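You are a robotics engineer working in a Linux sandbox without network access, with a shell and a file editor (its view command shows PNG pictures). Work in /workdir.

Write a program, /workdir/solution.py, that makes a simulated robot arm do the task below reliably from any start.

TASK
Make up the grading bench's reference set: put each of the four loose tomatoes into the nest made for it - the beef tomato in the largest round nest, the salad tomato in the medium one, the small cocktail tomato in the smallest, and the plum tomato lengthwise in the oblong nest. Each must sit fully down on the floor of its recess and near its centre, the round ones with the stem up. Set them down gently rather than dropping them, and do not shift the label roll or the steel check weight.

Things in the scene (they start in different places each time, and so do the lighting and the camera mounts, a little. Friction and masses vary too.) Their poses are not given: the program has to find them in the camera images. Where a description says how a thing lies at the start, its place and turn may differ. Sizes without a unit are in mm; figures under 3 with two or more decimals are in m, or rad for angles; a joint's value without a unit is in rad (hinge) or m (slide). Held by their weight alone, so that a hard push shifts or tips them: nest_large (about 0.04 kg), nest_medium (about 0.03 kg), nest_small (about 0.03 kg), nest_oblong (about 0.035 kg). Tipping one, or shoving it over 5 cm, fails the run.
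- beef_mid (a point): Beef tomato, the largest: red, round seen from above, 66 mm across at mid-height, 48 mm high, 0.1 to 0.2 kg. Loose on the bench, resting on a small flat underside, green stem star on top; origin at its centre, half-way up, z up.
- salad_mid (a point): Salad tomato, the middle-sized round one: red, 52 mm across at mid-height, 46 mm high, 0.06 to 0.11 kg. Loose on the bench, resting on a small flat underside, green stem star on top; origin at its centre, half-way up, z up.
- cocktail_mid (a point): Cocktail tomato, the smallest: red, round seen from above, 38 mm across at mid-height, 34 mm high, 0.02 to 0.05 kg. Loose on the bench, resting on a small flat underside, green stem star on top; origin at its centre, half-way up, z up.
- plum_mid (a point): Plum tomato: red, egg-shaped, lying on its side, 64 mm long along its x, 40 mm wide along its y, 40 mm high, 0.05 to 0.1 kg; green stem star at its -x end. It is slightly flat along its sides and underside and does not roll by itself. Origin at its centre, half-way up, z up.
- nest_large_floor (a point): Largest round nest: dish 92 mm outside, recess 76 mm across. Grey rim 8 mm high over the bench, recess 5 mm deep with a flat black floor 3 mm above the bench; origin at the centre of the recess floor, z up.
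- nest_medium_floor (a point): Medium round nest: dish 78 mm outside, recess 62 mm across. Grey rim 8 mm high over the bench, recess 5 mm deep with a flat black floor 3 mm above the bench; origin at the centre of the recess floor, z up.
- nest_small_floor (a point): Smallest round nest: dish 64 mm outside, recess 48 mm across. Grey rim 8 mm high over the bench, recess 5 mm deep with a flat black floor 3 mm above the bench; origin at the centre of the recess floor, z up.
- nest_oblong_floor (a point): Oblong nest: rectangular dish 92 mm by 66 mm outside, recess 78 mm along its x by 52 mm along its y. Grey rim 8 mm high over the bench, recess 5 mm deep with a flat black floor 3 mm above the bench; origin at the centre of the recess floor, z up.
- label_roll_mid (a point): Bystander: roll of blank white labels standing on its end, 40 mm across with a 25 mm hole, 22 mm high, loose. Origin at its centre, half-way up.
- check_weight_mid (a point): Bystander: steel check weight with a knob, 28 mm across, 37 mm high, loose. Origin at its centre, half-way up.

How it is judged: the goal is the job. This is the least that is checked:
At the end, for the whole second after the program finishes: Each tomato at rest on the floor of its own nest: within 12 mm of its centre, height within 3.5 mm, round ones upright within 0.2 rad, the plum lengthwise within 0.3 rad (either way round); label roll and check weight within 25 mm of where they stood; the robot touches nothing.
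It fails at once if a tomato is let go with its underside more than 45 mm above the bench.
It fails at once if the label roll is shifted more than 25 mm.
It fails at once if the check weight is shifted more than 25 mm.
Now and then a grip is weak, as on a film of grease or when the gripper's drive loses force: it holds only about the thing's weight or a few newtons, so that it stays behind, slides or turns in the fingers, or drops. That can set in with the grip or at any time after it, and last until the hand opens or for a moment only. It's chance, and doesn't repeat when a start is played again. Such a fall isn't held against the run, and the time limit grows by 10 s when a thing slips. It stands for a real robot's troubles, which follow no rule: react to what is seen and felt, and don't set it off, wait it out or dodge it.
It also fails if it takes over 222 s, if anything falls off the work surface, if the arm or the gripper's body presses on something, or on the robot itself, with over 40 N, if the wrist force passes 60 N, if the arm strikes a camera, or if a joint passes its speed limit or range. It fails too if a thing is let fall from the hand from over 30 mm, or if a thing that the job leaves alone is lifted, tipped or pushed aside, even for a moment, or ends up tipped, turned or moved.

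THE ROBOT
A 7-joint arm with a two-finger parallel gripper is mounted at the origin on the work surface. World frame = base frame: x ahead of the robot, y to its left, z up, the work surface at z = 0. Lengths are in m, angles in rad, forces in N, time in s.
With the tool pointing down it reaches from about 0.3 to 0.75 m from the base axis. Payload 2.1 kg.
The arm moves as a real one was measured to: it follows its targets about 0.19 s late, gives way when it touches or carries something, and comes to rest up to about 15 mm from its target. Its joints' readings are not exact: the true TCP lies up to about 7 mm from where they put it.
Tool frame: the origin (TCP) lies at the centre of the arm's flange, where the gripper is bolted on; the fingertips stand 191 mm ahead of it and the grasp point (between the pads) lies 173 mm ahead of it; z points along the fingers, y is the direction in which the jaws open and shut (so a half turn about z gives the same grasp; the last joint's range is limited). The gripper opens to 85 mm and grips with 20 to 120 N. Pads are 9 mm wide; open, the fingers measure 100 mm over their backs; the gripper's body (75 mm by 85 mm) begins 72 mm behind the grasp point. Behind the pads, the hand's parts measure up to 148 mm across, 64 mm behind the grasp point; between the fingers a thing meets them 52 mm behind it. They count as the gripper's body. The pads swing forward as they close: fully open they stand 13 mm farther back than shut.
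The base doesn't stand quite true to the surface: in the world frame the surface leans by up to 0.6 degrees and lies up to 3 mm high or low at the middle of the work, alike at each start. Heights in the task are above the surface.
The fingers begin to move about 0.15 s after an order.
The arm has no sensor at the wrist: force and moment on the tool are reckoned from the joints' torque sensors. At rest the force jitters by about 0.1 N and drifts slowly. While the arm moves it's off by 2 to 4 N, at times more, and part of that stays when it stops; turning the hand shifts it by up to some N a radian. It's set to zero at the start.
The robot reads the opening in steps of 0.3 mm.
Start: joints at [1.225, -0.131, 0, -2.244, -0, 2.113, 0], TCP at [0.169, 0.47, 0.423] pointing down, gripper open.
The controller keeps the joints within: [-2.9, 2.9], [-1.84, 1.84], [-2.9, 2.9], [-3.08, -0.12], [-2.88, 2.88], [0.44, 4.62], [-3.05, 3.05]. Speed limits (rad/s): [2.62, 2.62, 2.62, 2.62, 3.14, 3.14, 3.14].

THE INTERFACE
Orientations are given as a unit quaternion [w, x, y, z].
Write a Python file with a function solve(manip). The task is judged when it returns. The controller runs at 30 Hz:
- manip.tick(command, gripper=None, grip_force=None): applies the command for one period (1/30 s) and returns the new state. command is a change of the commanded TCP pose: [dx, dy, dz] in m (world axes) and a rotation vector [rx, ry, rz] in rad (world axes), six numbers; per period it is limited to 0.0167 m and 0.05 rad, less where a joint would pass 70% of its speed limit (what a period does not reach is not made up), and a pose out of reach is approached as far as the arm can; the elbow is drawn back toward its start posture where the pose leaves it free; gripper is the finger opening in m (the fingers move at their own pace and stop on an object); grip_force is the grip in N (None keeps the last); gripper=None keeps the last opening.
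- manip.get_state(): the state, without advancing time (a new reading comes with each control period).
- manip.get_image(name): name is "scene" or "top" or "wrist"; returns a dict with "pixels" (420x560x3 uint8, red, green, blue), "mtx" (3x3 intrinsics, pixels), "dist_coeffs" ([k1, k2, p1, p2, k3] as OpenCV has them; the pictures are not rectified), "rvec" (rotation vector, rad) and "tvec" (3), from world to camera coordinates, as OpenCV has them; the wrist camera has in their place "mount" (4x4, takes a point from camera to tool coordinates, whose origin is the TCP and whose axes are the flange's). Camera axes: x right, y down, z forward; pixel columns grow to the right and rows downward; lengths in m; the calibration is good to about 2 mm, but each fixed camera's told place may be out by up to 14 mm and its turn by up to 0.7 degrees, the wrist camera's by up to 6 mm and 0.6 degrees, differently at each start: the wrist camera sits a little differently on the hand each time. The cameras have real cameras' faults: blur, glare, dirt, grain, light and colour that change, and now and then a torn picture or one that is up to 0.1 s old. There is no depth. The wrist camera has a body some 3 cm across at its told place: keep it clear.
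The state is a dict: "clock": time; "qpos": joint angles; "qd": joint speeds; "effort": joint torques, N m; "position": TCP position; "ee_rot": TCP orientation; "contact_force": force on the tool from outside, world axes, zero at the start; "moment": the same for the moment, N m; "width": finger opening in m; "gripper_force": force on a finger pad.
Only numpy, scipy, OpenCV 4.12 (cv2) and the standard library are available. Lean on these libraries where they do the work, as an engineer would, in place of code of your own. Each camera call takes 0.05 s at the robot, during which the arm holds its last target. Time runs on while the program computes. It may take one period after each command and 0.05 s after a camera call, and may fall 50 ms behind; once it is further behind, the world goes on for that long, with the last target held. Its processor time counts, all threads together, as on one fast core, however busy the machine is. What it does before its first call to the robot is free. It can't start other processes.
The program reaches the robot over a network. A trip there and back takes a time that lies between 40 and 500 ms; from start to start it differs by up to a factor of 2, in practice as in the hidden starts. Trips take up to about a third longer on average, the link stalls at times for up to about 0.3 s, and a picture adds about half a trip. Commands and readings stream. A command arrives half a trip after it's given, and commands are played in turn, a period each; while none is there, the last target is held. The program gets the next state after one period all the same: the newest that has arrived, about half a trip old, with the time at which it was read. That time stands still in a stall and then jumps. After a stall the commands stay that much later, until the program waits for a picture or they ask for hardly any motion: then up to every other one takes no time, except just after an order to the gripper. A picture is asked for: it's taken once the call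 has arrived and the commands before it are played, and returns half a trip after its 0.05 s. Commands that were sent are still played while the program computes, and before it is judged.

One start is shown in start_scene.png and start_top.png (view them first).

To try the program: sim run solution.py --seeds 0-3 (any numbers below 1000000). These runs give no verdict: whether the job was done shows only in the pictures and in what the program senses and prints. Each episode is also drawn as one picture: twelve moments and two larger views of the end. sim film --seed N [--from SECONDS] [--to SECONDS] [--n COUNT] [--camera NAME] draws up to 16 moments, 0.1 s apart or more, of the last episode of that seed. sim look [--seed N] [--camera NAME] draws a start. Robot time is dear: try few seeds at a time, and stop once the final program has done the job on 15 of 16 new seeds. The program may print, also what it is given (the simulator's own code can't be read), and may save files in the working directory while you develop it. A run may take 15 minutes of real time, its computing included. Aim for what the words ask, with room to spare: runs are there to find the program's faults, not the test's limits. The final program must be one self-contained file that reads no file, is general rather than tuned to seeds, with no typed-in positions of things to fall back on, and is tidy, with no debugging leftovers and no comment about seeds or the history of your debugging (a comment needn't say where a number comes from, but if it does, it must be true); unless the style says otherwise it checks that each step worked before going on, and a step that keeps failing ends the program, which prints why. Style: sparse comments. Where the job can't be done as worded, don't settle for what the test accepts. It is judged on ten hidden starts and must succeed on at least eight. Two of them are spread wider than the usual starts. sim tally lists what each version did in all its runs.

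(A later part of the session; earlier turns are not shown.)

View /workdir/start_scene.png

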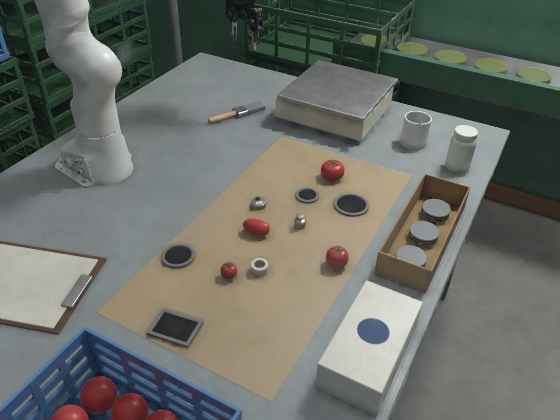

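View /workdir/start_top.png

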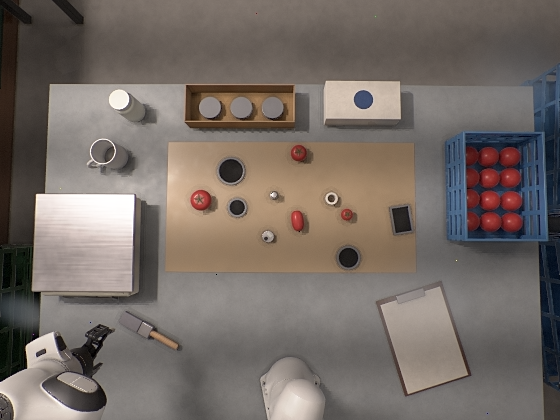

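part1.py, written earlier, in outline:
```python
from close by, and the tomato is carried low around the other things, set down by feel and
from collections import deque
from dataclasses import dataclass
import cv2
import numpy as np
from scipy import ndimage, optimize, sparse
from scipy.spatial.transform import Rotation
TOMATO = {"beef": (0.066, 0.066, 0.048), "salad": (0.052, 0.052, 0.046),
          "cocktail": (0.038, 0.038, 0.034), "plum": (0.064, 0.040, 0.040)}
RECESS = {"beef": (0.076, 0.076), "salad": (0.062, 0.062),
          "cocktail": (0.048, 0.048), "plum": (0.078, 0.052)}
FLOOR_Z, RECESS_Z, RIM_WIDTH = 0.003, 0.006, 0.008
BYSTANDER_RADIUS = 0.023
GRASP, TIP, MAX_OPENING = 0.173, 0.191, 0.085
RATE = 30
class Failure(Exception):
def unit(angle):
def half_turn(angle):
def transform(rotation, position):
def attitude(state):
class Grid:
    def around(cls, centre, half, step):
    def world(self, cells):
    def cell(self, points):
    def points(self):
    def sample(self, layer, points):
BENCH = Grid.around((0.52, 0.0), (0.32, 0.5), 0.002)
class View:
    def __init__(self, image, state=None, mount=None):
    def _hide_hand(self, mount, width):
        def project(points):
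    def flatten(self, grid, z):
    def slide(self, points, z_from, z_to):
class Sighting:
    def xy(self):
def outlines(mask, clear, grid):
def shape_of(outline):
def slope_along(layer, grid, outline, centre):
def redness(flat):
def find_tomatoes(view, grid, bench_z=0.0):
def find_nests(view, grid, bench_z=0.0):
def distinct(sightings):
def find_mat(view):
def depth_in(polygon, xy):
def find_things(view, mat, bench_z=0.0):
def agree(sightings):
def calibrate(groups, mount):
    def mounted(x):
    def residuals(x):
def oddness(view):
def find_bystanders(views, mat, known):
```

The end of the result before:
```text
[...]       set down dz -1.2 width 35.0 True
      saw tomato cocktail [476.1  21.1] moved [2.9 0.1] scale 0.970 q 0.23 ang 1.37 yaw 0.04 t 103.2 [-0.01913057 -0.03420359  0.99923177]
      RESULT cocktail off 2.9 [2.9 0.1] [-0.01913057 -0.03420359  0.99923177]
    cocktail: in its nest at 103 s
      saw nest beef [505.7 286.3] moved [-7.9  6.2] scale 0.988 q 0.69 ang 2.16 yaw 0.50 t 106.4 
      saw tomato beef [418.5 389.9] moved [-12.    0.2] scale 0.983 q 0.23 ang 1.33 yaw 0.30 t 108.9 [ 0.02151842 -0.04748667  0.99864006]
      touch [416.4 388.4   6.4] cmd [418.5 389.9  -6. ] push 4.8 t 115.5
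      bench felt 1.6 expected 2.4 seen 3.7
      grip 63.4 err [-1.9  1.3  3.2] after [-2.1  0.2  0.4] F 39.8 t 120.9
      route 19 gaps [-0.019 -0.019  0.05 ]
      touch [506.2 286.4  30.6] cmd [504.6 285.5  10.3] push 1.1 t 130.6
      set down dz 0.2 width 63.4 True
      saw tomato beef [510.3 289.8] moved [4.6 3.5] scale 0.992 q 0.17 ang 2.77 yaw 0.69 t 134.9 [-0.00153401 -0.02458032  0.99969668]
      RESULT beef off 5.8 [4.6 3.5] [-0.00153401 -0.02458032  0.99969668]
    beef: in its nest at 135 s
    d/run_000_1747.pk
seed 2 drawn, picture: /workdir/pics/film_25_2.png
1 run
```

View /workdir/pics/film_25_2.png

```bash
cd /workdir; cat > lg.py <<'E'
import pickle,sys,numpy as np,glob
from part1 import *
f=glob.glob('d/run_%03d*'%int(sys.argv[1]))[0]; log,ims=pickle.load(open(f,'rb')); a,b=map(float,sys.argv[2:4]); k=int(sys.argv[4])
np.set_printoptions(suppress=True,precision=1,linewidth=200)
P=log[0][2]['position'].copy(); R=attitude(log[0][2])
for i,(c,kw,s) in enumerate(log):
    P=P+c[:3]; R=Rotation.from_rotvec(c[3:])*R
    if a<s['clock']<b and (i%k==0 or kw): print('%.2f'%s['clock'],(P+R.apply([0,0,GRASP]))*1e3,(s['position']+attitude(s).apply([0,0,GRASP]))*1e3,s['contact_force'],'%.1f %.1f'%(s['width']*1e3,s['gripper_force']),kw or '')
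E
cat > mont.py <<'E'
import pickle,sys,numpy as np,glob,cv2
out=[]
for r in sys.argv[1:]:
    log,ims=pickle.load(open(glob.glob('d/run_%03d*'%int(r))[0],'rb'))
    for n,im,i in ims[4:]:
        a=np.ascontiguousarray(im['pixels'][:300,130:450,::-1]); cv2.putText(a,'%s %.0f'%(r,log[i][2]['clock']),(2,14),0,.5,(255,0,0)); out.append(a)
while len(out)%6: out.append(out[0]*0)
cv2.imwrite('d/v.png',np.vstack([np.hstack(out[i:i+6]) for i in range(0,len(out),6)]))
E
python3 lg.py 0 18 41 5; python3 mont.py 0
```

View /workdir/d/v.png

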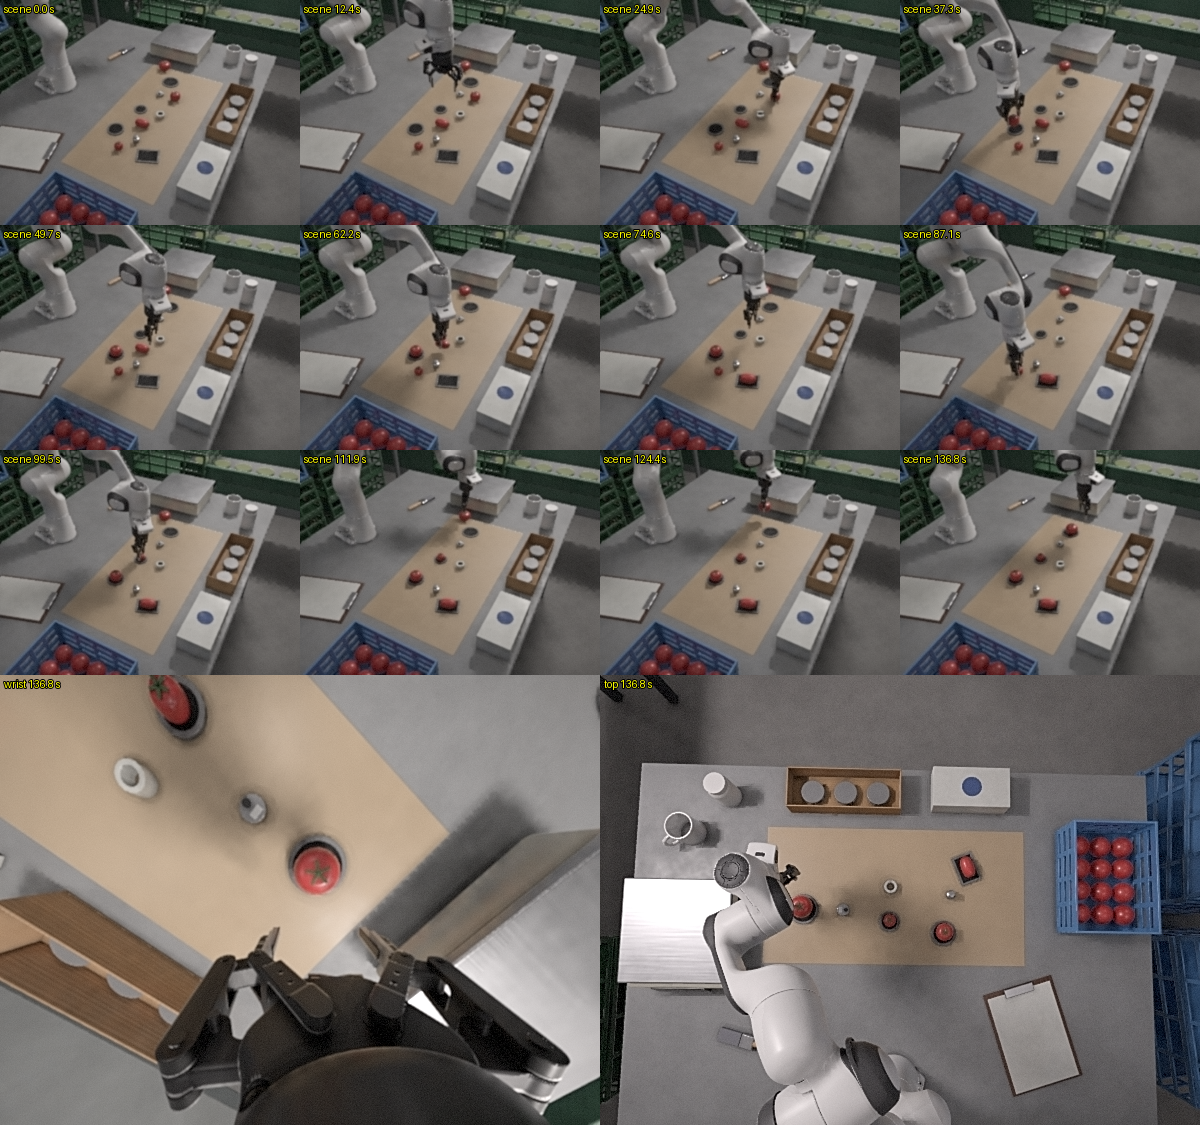

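```text
18.07 [641.7 173.3 110. ] [643.2 173.7 109.4] [-1.  -1.2 -0.5] 85.3 0.0 {'gripper': 0.074}
18.18 [641.2 173.2 109.6] [643.2 173.6 109.4] [-0.9 -1.  -0.3] 85.3 0.0 
18.35 [632.1 171.8 103.7] [643.3 173.5 109.4] [-0.8 -0.8 -0.1] 85.3 0.0 
18.51 [612.7 168.9  91. ] [643.3 173.5 109.4] [-0.8 -0.8 -0.1] 85.3 0.0 
18.67 [594.5 166.2  79. ] [643.3 173.5 109.4] [-0.6 -1.  -0. ] 85.3 0.0 
18.83 [588.  165.2  74.7] [643.4 173.1 109.3] [-0.8 -0.4  0. ] 75.1 0.0 
18.97 [587.9 165.1  74.6] [643.2 172.8 109. ] [-0.6  0.3  0.3] 73.9 0.0 
19.17 [587.9 165.1  74.6] [632.4 171.3  98. ] [-0.6  0.  -0.3] 73.9 0.0 
19.34 [587.9 165.1  74.6] [615.  169.4  79.4] [-0.6 -1.7 -0.4] 73.9 0.0 
19.50 [587.9 165.1  74.6] [600.6 166.8  68.8] [-0.9 -0.7 -0.9] 73.9 0.0 
19.68 [583.8 164.8  74.6] [594.7 165.   68.4] [-1.9 -0.9 -0.6] 73.9 0.0 
19.82 [582.8 165.3  74.6] [593.8 164.3  70.6] [-0.4 -1.2 -0.3] 73.9 0.0 
19.99 [582.4 165.6  74.6] [593.6 164.2  71.5] [-0.3 -0.8 -1.2] 73.9 0.0 
20.16 [582.1 165.8  74.6] [593.4 164.2  71.2] [-1.  -1.1 -1.4] 73.9 0.0 
20.35 [581.3 165.9  74.6] [592.8 164.2  70.9] [-0.7 -1.4 -1.5] 73.9 0.0 
20.50 [580.5 166.   74.6] [590.7 164.2  70.3] [-0.3 -1.1 -0.8] 73.9 0.0 
20.68 [580.8 166.1  74.6] [588.7 164.6  70.5] [-0.3 -1.3 -1.1] 73.9 0.0 
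20.80 [581.1 166.1  74.6] [588.2 164.8  70.8] [-0.6 -1.5 -0.9] 73.9 0.0 
20.92 [581.2 166.1  73. ] [588.  165.   70.9] [-0.6 -1.4 -0.7] 73.9 0.0 
21.18 [581.3 166.1  67.1] [587.1 165.1  70.7] [-0.8 -0.9 -0.8] 73.9 0.0 
21.32 [581.5 166.1  58.8] [586.5 165.1  70.7] [-0.6 -0.6 -0.9] 73.9 0.0 
21.48 [581.9 166.1  50.5] [586.3 165.2  70.8] [-0.6 -0.9 -0.8] 73.9 0.0 
21.67 [582.3 166.1  42.1] [586.3 165.1  70.8] [-0.5 -0.9 -0.6] 73.9 0.0 
21.85 [582.5 166.1  33.8] [586.2 165.   70.4] [-0.5 -1.7 -0.9] 73.9 0.0 
21.96 [582.9 166.2  27.6] [585.5 164.7  69. ] [ 0.2 -2.5 -0.2] 73.9 0.0 
22.08 [583.7 166.4  23.9] [584.1 164.3  66.1] [ 0.2 -2.2 -0.6] 73.9 0.0 
22.26 [585.1 166.8  21.7] [582.9 163.9  59. ] [-0.5 -1.2  0.6] 73.9 0.0 
22.52 [586.2 167.1  19.7] [582.7 163.8  45.3] [-1.4 -1.7 -1.1] 73.9 0.0 
22.68 [587.1 167.3  17.7] [582.4 163.7  36.7] [-0.9 -1.2  0.2] 73.9 0.0 
22.78 [587.9 167.5  15.7] [582.1 163.7  32.3] [-1.3 -1.   0.5] 73.9 0.0 
22.92 [589.  167.8  13.7] [581.8 163.6  28. ] [-0.6 -0.9  0.8] 73.9 0.0 
23.18 [590.3 168.1  11.7] [581.6 163.5  24. ] [-1.4 -1.3  1.1] 73.9 0.0 
23.27 [591.4 168.4   9.7] [581.7 163.5  23.1] [-1.4 -1.   1.2] 73.9 0.0 
23.51 [592.3 168.7   7.7] [582.5 163.7  20.9] [-2.1 -2.   1.4] 73.9 0.0 
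23.62 [592.8 168.8   5.7] [583.1 163.9  19.5] [-1.5 -0.9  0.5] 73.9 0.0 
23.81 [593.3 168.9   3.7] [584.1 164.2  17.3] [-2.2 -2.1  1.2] 73.9 0.0 
23.98 [593.5 169.    1.7] [585.3 164.5  15.3] [-1.1 -0.9  1.2] 73.9 0.0 
24.17 [593.7 169.   -0.3] [586.7 164.9  13.1] [-0.4 -0.8  1.1] 73.9 0.0 
24.34 [593.5 168.9  -2.3] [587.6 165.2  11.6] [-2.8 -2.2  4.4] 73.9 1.8 
24.51 [593.4 168.9  -4.3] [587.6 165.2  11.6] [-2.2 -2.4  3.9] 73.9 1.7 
24.63 [593.5 168.9  -6.3] [587.6 165.2  11.5] [-2.4 -2.5  4.9] 73.9 2.0 
24.84 [593.7 168.9  11.9] [587.6 165.2  11.5] [-3.  -2.9  6.5] 73.9 2.8 
25.01 [593.8 168.9  17.2] [587.6 165.2  11.4] [-3.  -3.2  7.6] 73.9 3.4 
25.06 [593.8 168.9  24.8] [587.5 165.2  11.4] [-3.1 -3.2  7.8] 73.9 3.5 
25.34 [593.8 168.9  27.6] [587.5 165.2  11.3] [-3.4 -3.3  9.3] 73.9 4.5 
25.52 [593.8 168.9  27.6] [587.9 165.2  11.5] [-5.7 -4.   6.4] 73.9 2.6 
25.65 [593.8 168.9  27.6] [587.9 165.3  11.6] [-4.7 -3.7  4.6] 73.9 1.9 
25.84 [593.8 168.9  27.6] [592.2 166.2  14.6] [-0.8 -1.6 -0.1] 73.9 0.0 
26.01 [592.8 168.6  28.6] [596.9 167.4  18.9] [ 0.2 -0.7  0.9] 73.9 0.0 
26.16 [588.5 167.6  31.4] [598.6 167.8  21.8] [-0.5 -2.6  0.1] 73.9 0.0 
26.34 [585.8 166.9  32.1] [598.9 167.9  22.6] [-1.2 -2.5 -0.7] 73.9 0.0 
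26.37 [584.4 166.5  32.4] [598.9 167.9  22.6] [-1.2 -2.5 -0.6] 73.9 0.0 
26.62 [583.3 166.2  32.8] [598.9 167.9  22.6] [-1.4 -3.  -0.7] 73.9 0.0 
26.81 [581.6 165.8  33.4] [599.5 168.2  23.8] [-1.7 -2.7  0.1] 73.9 0.0 
26.99 [578.9 165.   33.8] [599.7 168.4  25.5] [-1.5 -2.  -0. ] 73.9 0.0 
27.16 [576.9 164.4  33.9] [597.4 167.8  26.1] [-0.7 -1.8 -0.5] 73.9 0.0 
27.31 [576.3 164.2  33.9] [595.4 167.3  26.5] [-1.4 -1.6  0.1] 73.9 0.0 
27.51 [576.1 164.2  33.9] [593.6 166.8  27.1] [-1.3 -2.   0.4] 73.9 0.0 
27.65 [575.8 164.1  33.9] [592.1 166.4  27.5] [-0.8 -1.7  0.5] 73.9 0.0 
27.82 [575.5 164.   33.8] [589.4 165.7  28. ] [-0.4 -1.1  0.2] 73.9 0.0 
27.92 [575.7 164.   33.6] [587.6 165.2  28.2] [-0.9 -1.6 -0.1] 73.9 0.0 
28.09 [576.7 164.3  33.4] [585.5 164.5  28.5] [ 0.1 -0.6 -0.8] 73.9 0.0 
28.34 [577.7 164.6  33.1] [584.5 164.2  28.8] [-0.1 -0.9 -0.2] 73.9 0.0 
28.52 [578.4 164.8  32.9] [584.1 164.1  28.7] [ 0.3 -1.3 -0.2] 73.9 0.0 
28.65 [578.9 165.   32.8] [583.9 164.   28.6] [ 0.6 -1.4  0. ] 73.9 0.0 
28.77 [579.5 165.1  32.6] [583.9 164.   28.6] [ 0.5 -1.5  0. ] 73.9 0.0 
28.84 [579.6 165.2  32.6] [583.9 164.   28.6] [ 0.6 -1.5  0.2] 73.9 0.0 {'gripper': 0.0, 'grip_force': 35}
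28.93 [579.6 165.2  32.6] [583.9 164.   28.6] [ 0.6 -1.4  0.1] 73.9 0.0 
29.15 [579.6 165.2  32.6] [583.9 164.   28.6] [ 0.6 -1.5  0.2] 73.9 0.0 
29.34 [579.6 165.2  32.6] [583.9 164.   28.6] [ 0.5 -1.5  0.1] 73.9 0.0 
29.51 [579.6 165.2  32.6] [583.9 164.   28.6] [ 0.4 -1.6  0.2] 73.9 0.0 
29.67 [579.6 165.2  32.6] [583.9 164.   28.6] [ 0.5 -1.5  0.1] 71.4 0.0 
29.78 [579.6 165.2  32.6] [583.9 164.   28.6] [ 0.4 -1.5  0.1] 54.2 0.0 
29.92 [579.6 165.2  32.6] [584.9 164.1  30.4] [-1.  -1.8 -1.5] 49.8 36.5 
30.12 [579.6 165.2  33. ] [584.7 164.2  30.3] [-1.  -2.  -1.2] 49.8 36.5 
30.32 [579.6 165.2  38.5] [584.7 164.2  30.3] [-1.1 -1.9 -1.1] 49.8 36.5 
30.51 [579.6 165.2  47.9] [584.7 164.2  30.3] [-1.2 -1.9 -1.2] 49.8 36.5 
30.62 [579.6 165.2  57.1] [584.7 164.2  30.3] [-1.2 -1.9 -1.1] 49.8 36.5 
30.63 [579.6 165.2  61.2] [584.7 164.2  30.3] [-1.2 -1.9 -1.1] 49.8 36.5 
30.95 [579.6 165.2  61.3] [584.7 164.2  30.3] [-1.1 -1.9 -1.2] 49.8 36.5 
31.16 [579.6 165.2  61.3] [585.8 164.4  32.5] [-1.1 -1.8 -1.5] 49.8 36.5 
31.35 [579.6 165.2  61.3] [587.3 164.8  36.3] [ 0.  -1.6 -2.2] 49.8 36.5 
31.46 [579.6 165.2  61.3] [587.5 164.8  40.5] [-0.3 -1.  -1.9] 49.8 36.5 
31.66 [579.6 165.2  66.2] [588.  164.8  50.9] [-1.3 -0.9  0.3] 49.8 36.5 
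31.82 [579.6 165.2  65.1] [588.4 165.   55.4] [-0.5 -0.5 -1.2] 49.8 36.5 
32.01 [579.7 164.6  63.6] [588.3 165.   55.5] [-1.2 -0.4 -1.6] 49.8 36.5 
32.15 [582.  155.5  63.1] [588.3 165.   55.5] [-1.  -0.3 -1.7] 49.8 36.5 
32.33 [583.2 135.6  63.6] [588.  164.8  56.6] [-0.6 -0.8 -1.9] 49.8 36.5 
32.48 [574.9 116.   63.8] [588.2 164.8  58.2] [-2.4 -1.3 -1.1] 49.8 36.5 
32.67 [559.2 101.5  63.2] [588.2 164.9  58.4] [-2.3 -1.5 -1.3] 49.8 36.5 
32.80 [540.8  90.6  62.4] [588.4 164.2  58.4] [-2.  -1.1 -1.1] 49.8 36.5 
32.99 [521.3  81.7  61.9] [590.8 155.   58.3] [-1.6 -0.7 -1. ] 49.8 36.5 
33.17 [500.3  77.7  62. ] [592.  134.5  56.6] [-1.2 -0.  -1.5] 49.8 36.5 
33.35 [479.   80.2  63.1] [582.1 110.7  54.6] [-0.9 -1.3 -0.8] 49.8 36.5 
33.46 [457.7  81.3  63.9] [571.8 100.8  54.3] [-0.8 -1.7 -1.4] 49.8 36.5 
33.64 [437.7  74.1  64.2] [551.6  89.9  53.7] [-1.  -1.4 -0.9] 49.8 36.5 
33.78 [421.1  60.5  64.5] [534.4  82.9  53.1] [-0.4 -0.2 -1. ] 49.8 36.5 
33.98 [408.4  43.3  65.2] [510.1  77.2  52.8] [-0.4 -2.4 -1.9] 49.8 36.5 
34.16 [402.7  22.8  65.8] [486.6  76.5  53.8] [-1.8 -2.1 -2.3] 49.8 36.5 
34.33 [402.    1.4  65.8] [463.8  77.6  54.9] [-1.3 -0.6 -1. ] 49.8 36.5 
34.47 [403.5 -20.   65.7] [447.   74.4  55.3] [-0.7 -1.6 -2.2] 49.8 36.5 
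34.68 [407.4 -41.2  65.6] [424.1  59.2  56. ] [-1.7 -0.2 -2. ] 49.8 36.5 
34.83 [410.1 -62.4  65.4] [413.5  43.5  57.2] [-1.8 -0.9 -0.3] 49.8 36.5 
34.97 [414.3 -83.4  64.9] [407.4  26.4  58.7] [-2.9 -0.5 -0.9] 49.8 36.5 
35.18 [ 421.6 -103.6   63.7] [405.6  -1.4  60.4] [-0.7 -0.4 -0.9] 49.8 36.5 
35.29 [ 425.7 -124.6   62.7] [405.7 -15.3  60.5] [-1.1 -1.3 -1.2] 49.8 36.5 
35.51 [ 427.3 -141.6   61.9] [405.9 -42.2  61.6] [-1.3 -0.8 -1.8] 49.8 36.5 
35.65 [ 427.8 -146.    60.5] [407.8 -59.8  63.8] [-0.8 -0.3 -0.8] 49.8 36.5 
35.77 [ 427.8 -146.    60.1] [410.6 -75.5  65.5] [-1.1 -0.9 -0.1] 49.8 36.5 
35.98 [ 427.8 -146.    60.1] [ 418.6 -101.7   65.9] [-1.5  0.1 -0.6] 49.8 36.5 
36.17 [ 427.8 -146.    60.1] [ 423.8 -125.1   64. ] [-1.7 -0.1 -1. ] 49.8 36.5 
36.35 [ 429.  -146.4   60.1] [ 425.8 -142.6   61.7] [-3.2 -1.9 -0.9] 49.8 36.5 
36.52 [ 433.2 -146.2   60.1] [ 425.9 -147.3   59.7] [-2.4 -1.6 -0.6] 49.8 36.5 
36.67 [ 435.4 -145.6   60.1] [ 426.2 -146.5   58.9] [-2.1 -2.  -0.5] 49.8 36.5 
36.82 [ 436.4 -145.7   60.1] [ 426.5 -145.6   58.9] [-1.3 -1.5 -0.7] 49.8 36.5 
36.98 [ 437.2 -146.1   60.1] [ 426.6 -145.5   58.8] [-1.2 -1.6 -0.7] 49.8 36.5 
37.16 [ 438.5 -146.3   60.1] [ 428.1 -145.9   59.3] [-1.  -1.1 -1.3] 49.8 36.5 
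37.33 [ 439.1 -146.2   60.1] [ 432.1 -145.9   59.9] [-1.6 -0.5 -0.3] 49.8 36.5 
37.49 [ 438.6 -146.1   60.1] [ 434.7 -145.5   59.6] [-1.4 -0.7 -1. ] 49.8 36.5 
37.59 [ 438.1 -146.2   60.1] [ 435.5 -145.5   59.3] [-1.6 -1.2  0.2] 49.8 36.5 
37.83 [ 438.1 -146.4   60.1] [ 436.8 -146.2   59.1] [-1.1 -1.5 -0. ] 49.8 36.5 
37.99 [ 437.7 -146.2   60.1] [ 438.1 -146.4   59.1] [-2.  -1.3 -0.2] 49.8 36.5 
38.16 [ 437.3 -146.1   60.1] [ 438.9 -146.3   59. ] [-1.4 -1.6 -0.8] 49.8 36.5 
38.34 [ 436.6 -146.    58.5] [ 438.9 -146.1   58.9] [-1.4 -1.6 -0.8] 49.8 36.5 
38.51 [ 436.  -146.1   52.6] [ 438.9 -146.2   58.9] [-1.6 -1.8 -0.9] 49.8 36.5 
38.64 [ 435.6 -146.    47.1] [ 438.8 -146.3   58.8] [-1.6 -1.5 -0.8] 49.8 36.5 
38.83 [ 435.2 -145.9   43.9] [ 438.8 -146.3   58.8] [-1.5 -1.1 -0.7] 49.8 36.5 
39.02 [ 435.  -145.9   62.6] [ 438.8 -146.1   58.8] [-1.4 -0.9 -0.7] 49.8 36.5 
39.16 [ 435.  -145.9   62.6] [ 438.7 -146.1   58.6] [-1.6 -0.8 -0.8] 49.8 36.5 
39.28 [ 435.  -145.9   62.6] [ 437.9 -145.9   57.2] [-2.1 -2.  -1.4] 49.8 36.5 {'gripper': 0.068}
39.35 [ 435.  -145.9   62.6] [ 436.9 -145.7   55.6] [-1.5 -2.4 -0.5] 49.8 36.5 
39.51 [ 435.  -145.9   62.6] [ 433.9 -144.9   50.4] [-0.9 -1.8 -2.2] 49.8 36.5 
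39.62 [ 435.  -145.9   62.6] [ 432.7 -144.6   47.1] [-2.  -1.9 -1. ] 49.8 36.5 
39.82 [ 435.  -145.9   62.6] [ 433.1 -144.7   45.3] [-1.9  0.1 -1.7] 49.8 36.5 
40.00 [ 435.  -145.9   62.6] [ 438.8 -146.4   52.8] [-2.4 -2.1 -0.7] 49.8 36.5 
40.18 [ 435.  -145.9   62.6] [ 440.5 -146.9   55.7] [-1.4 -2.3 -0.5] 59.5 0.0 
40.27 [ 435.  -145.9   63.2] [ 440.7 -146.9   56. ] [-1.3 -2.3 -0.3] 67.8 0.0 
40.51 [ 435.  -145.9   73.4] [ 440.8 -146.8   56.1] [-1.3 -2.2 -0.6] 68.1 0.0 
40.62 [ 435.  -145.9   95. ] [ 440.8 -146.8   56.1] [-1.6 -1.9 -0.6] 68.1 0.0 
40.81 [ 435.  -145.9  111.1] [ 440.8 -146.7   56.1] [-1.6 -1.8 -0.8] 68.1 0.0
```

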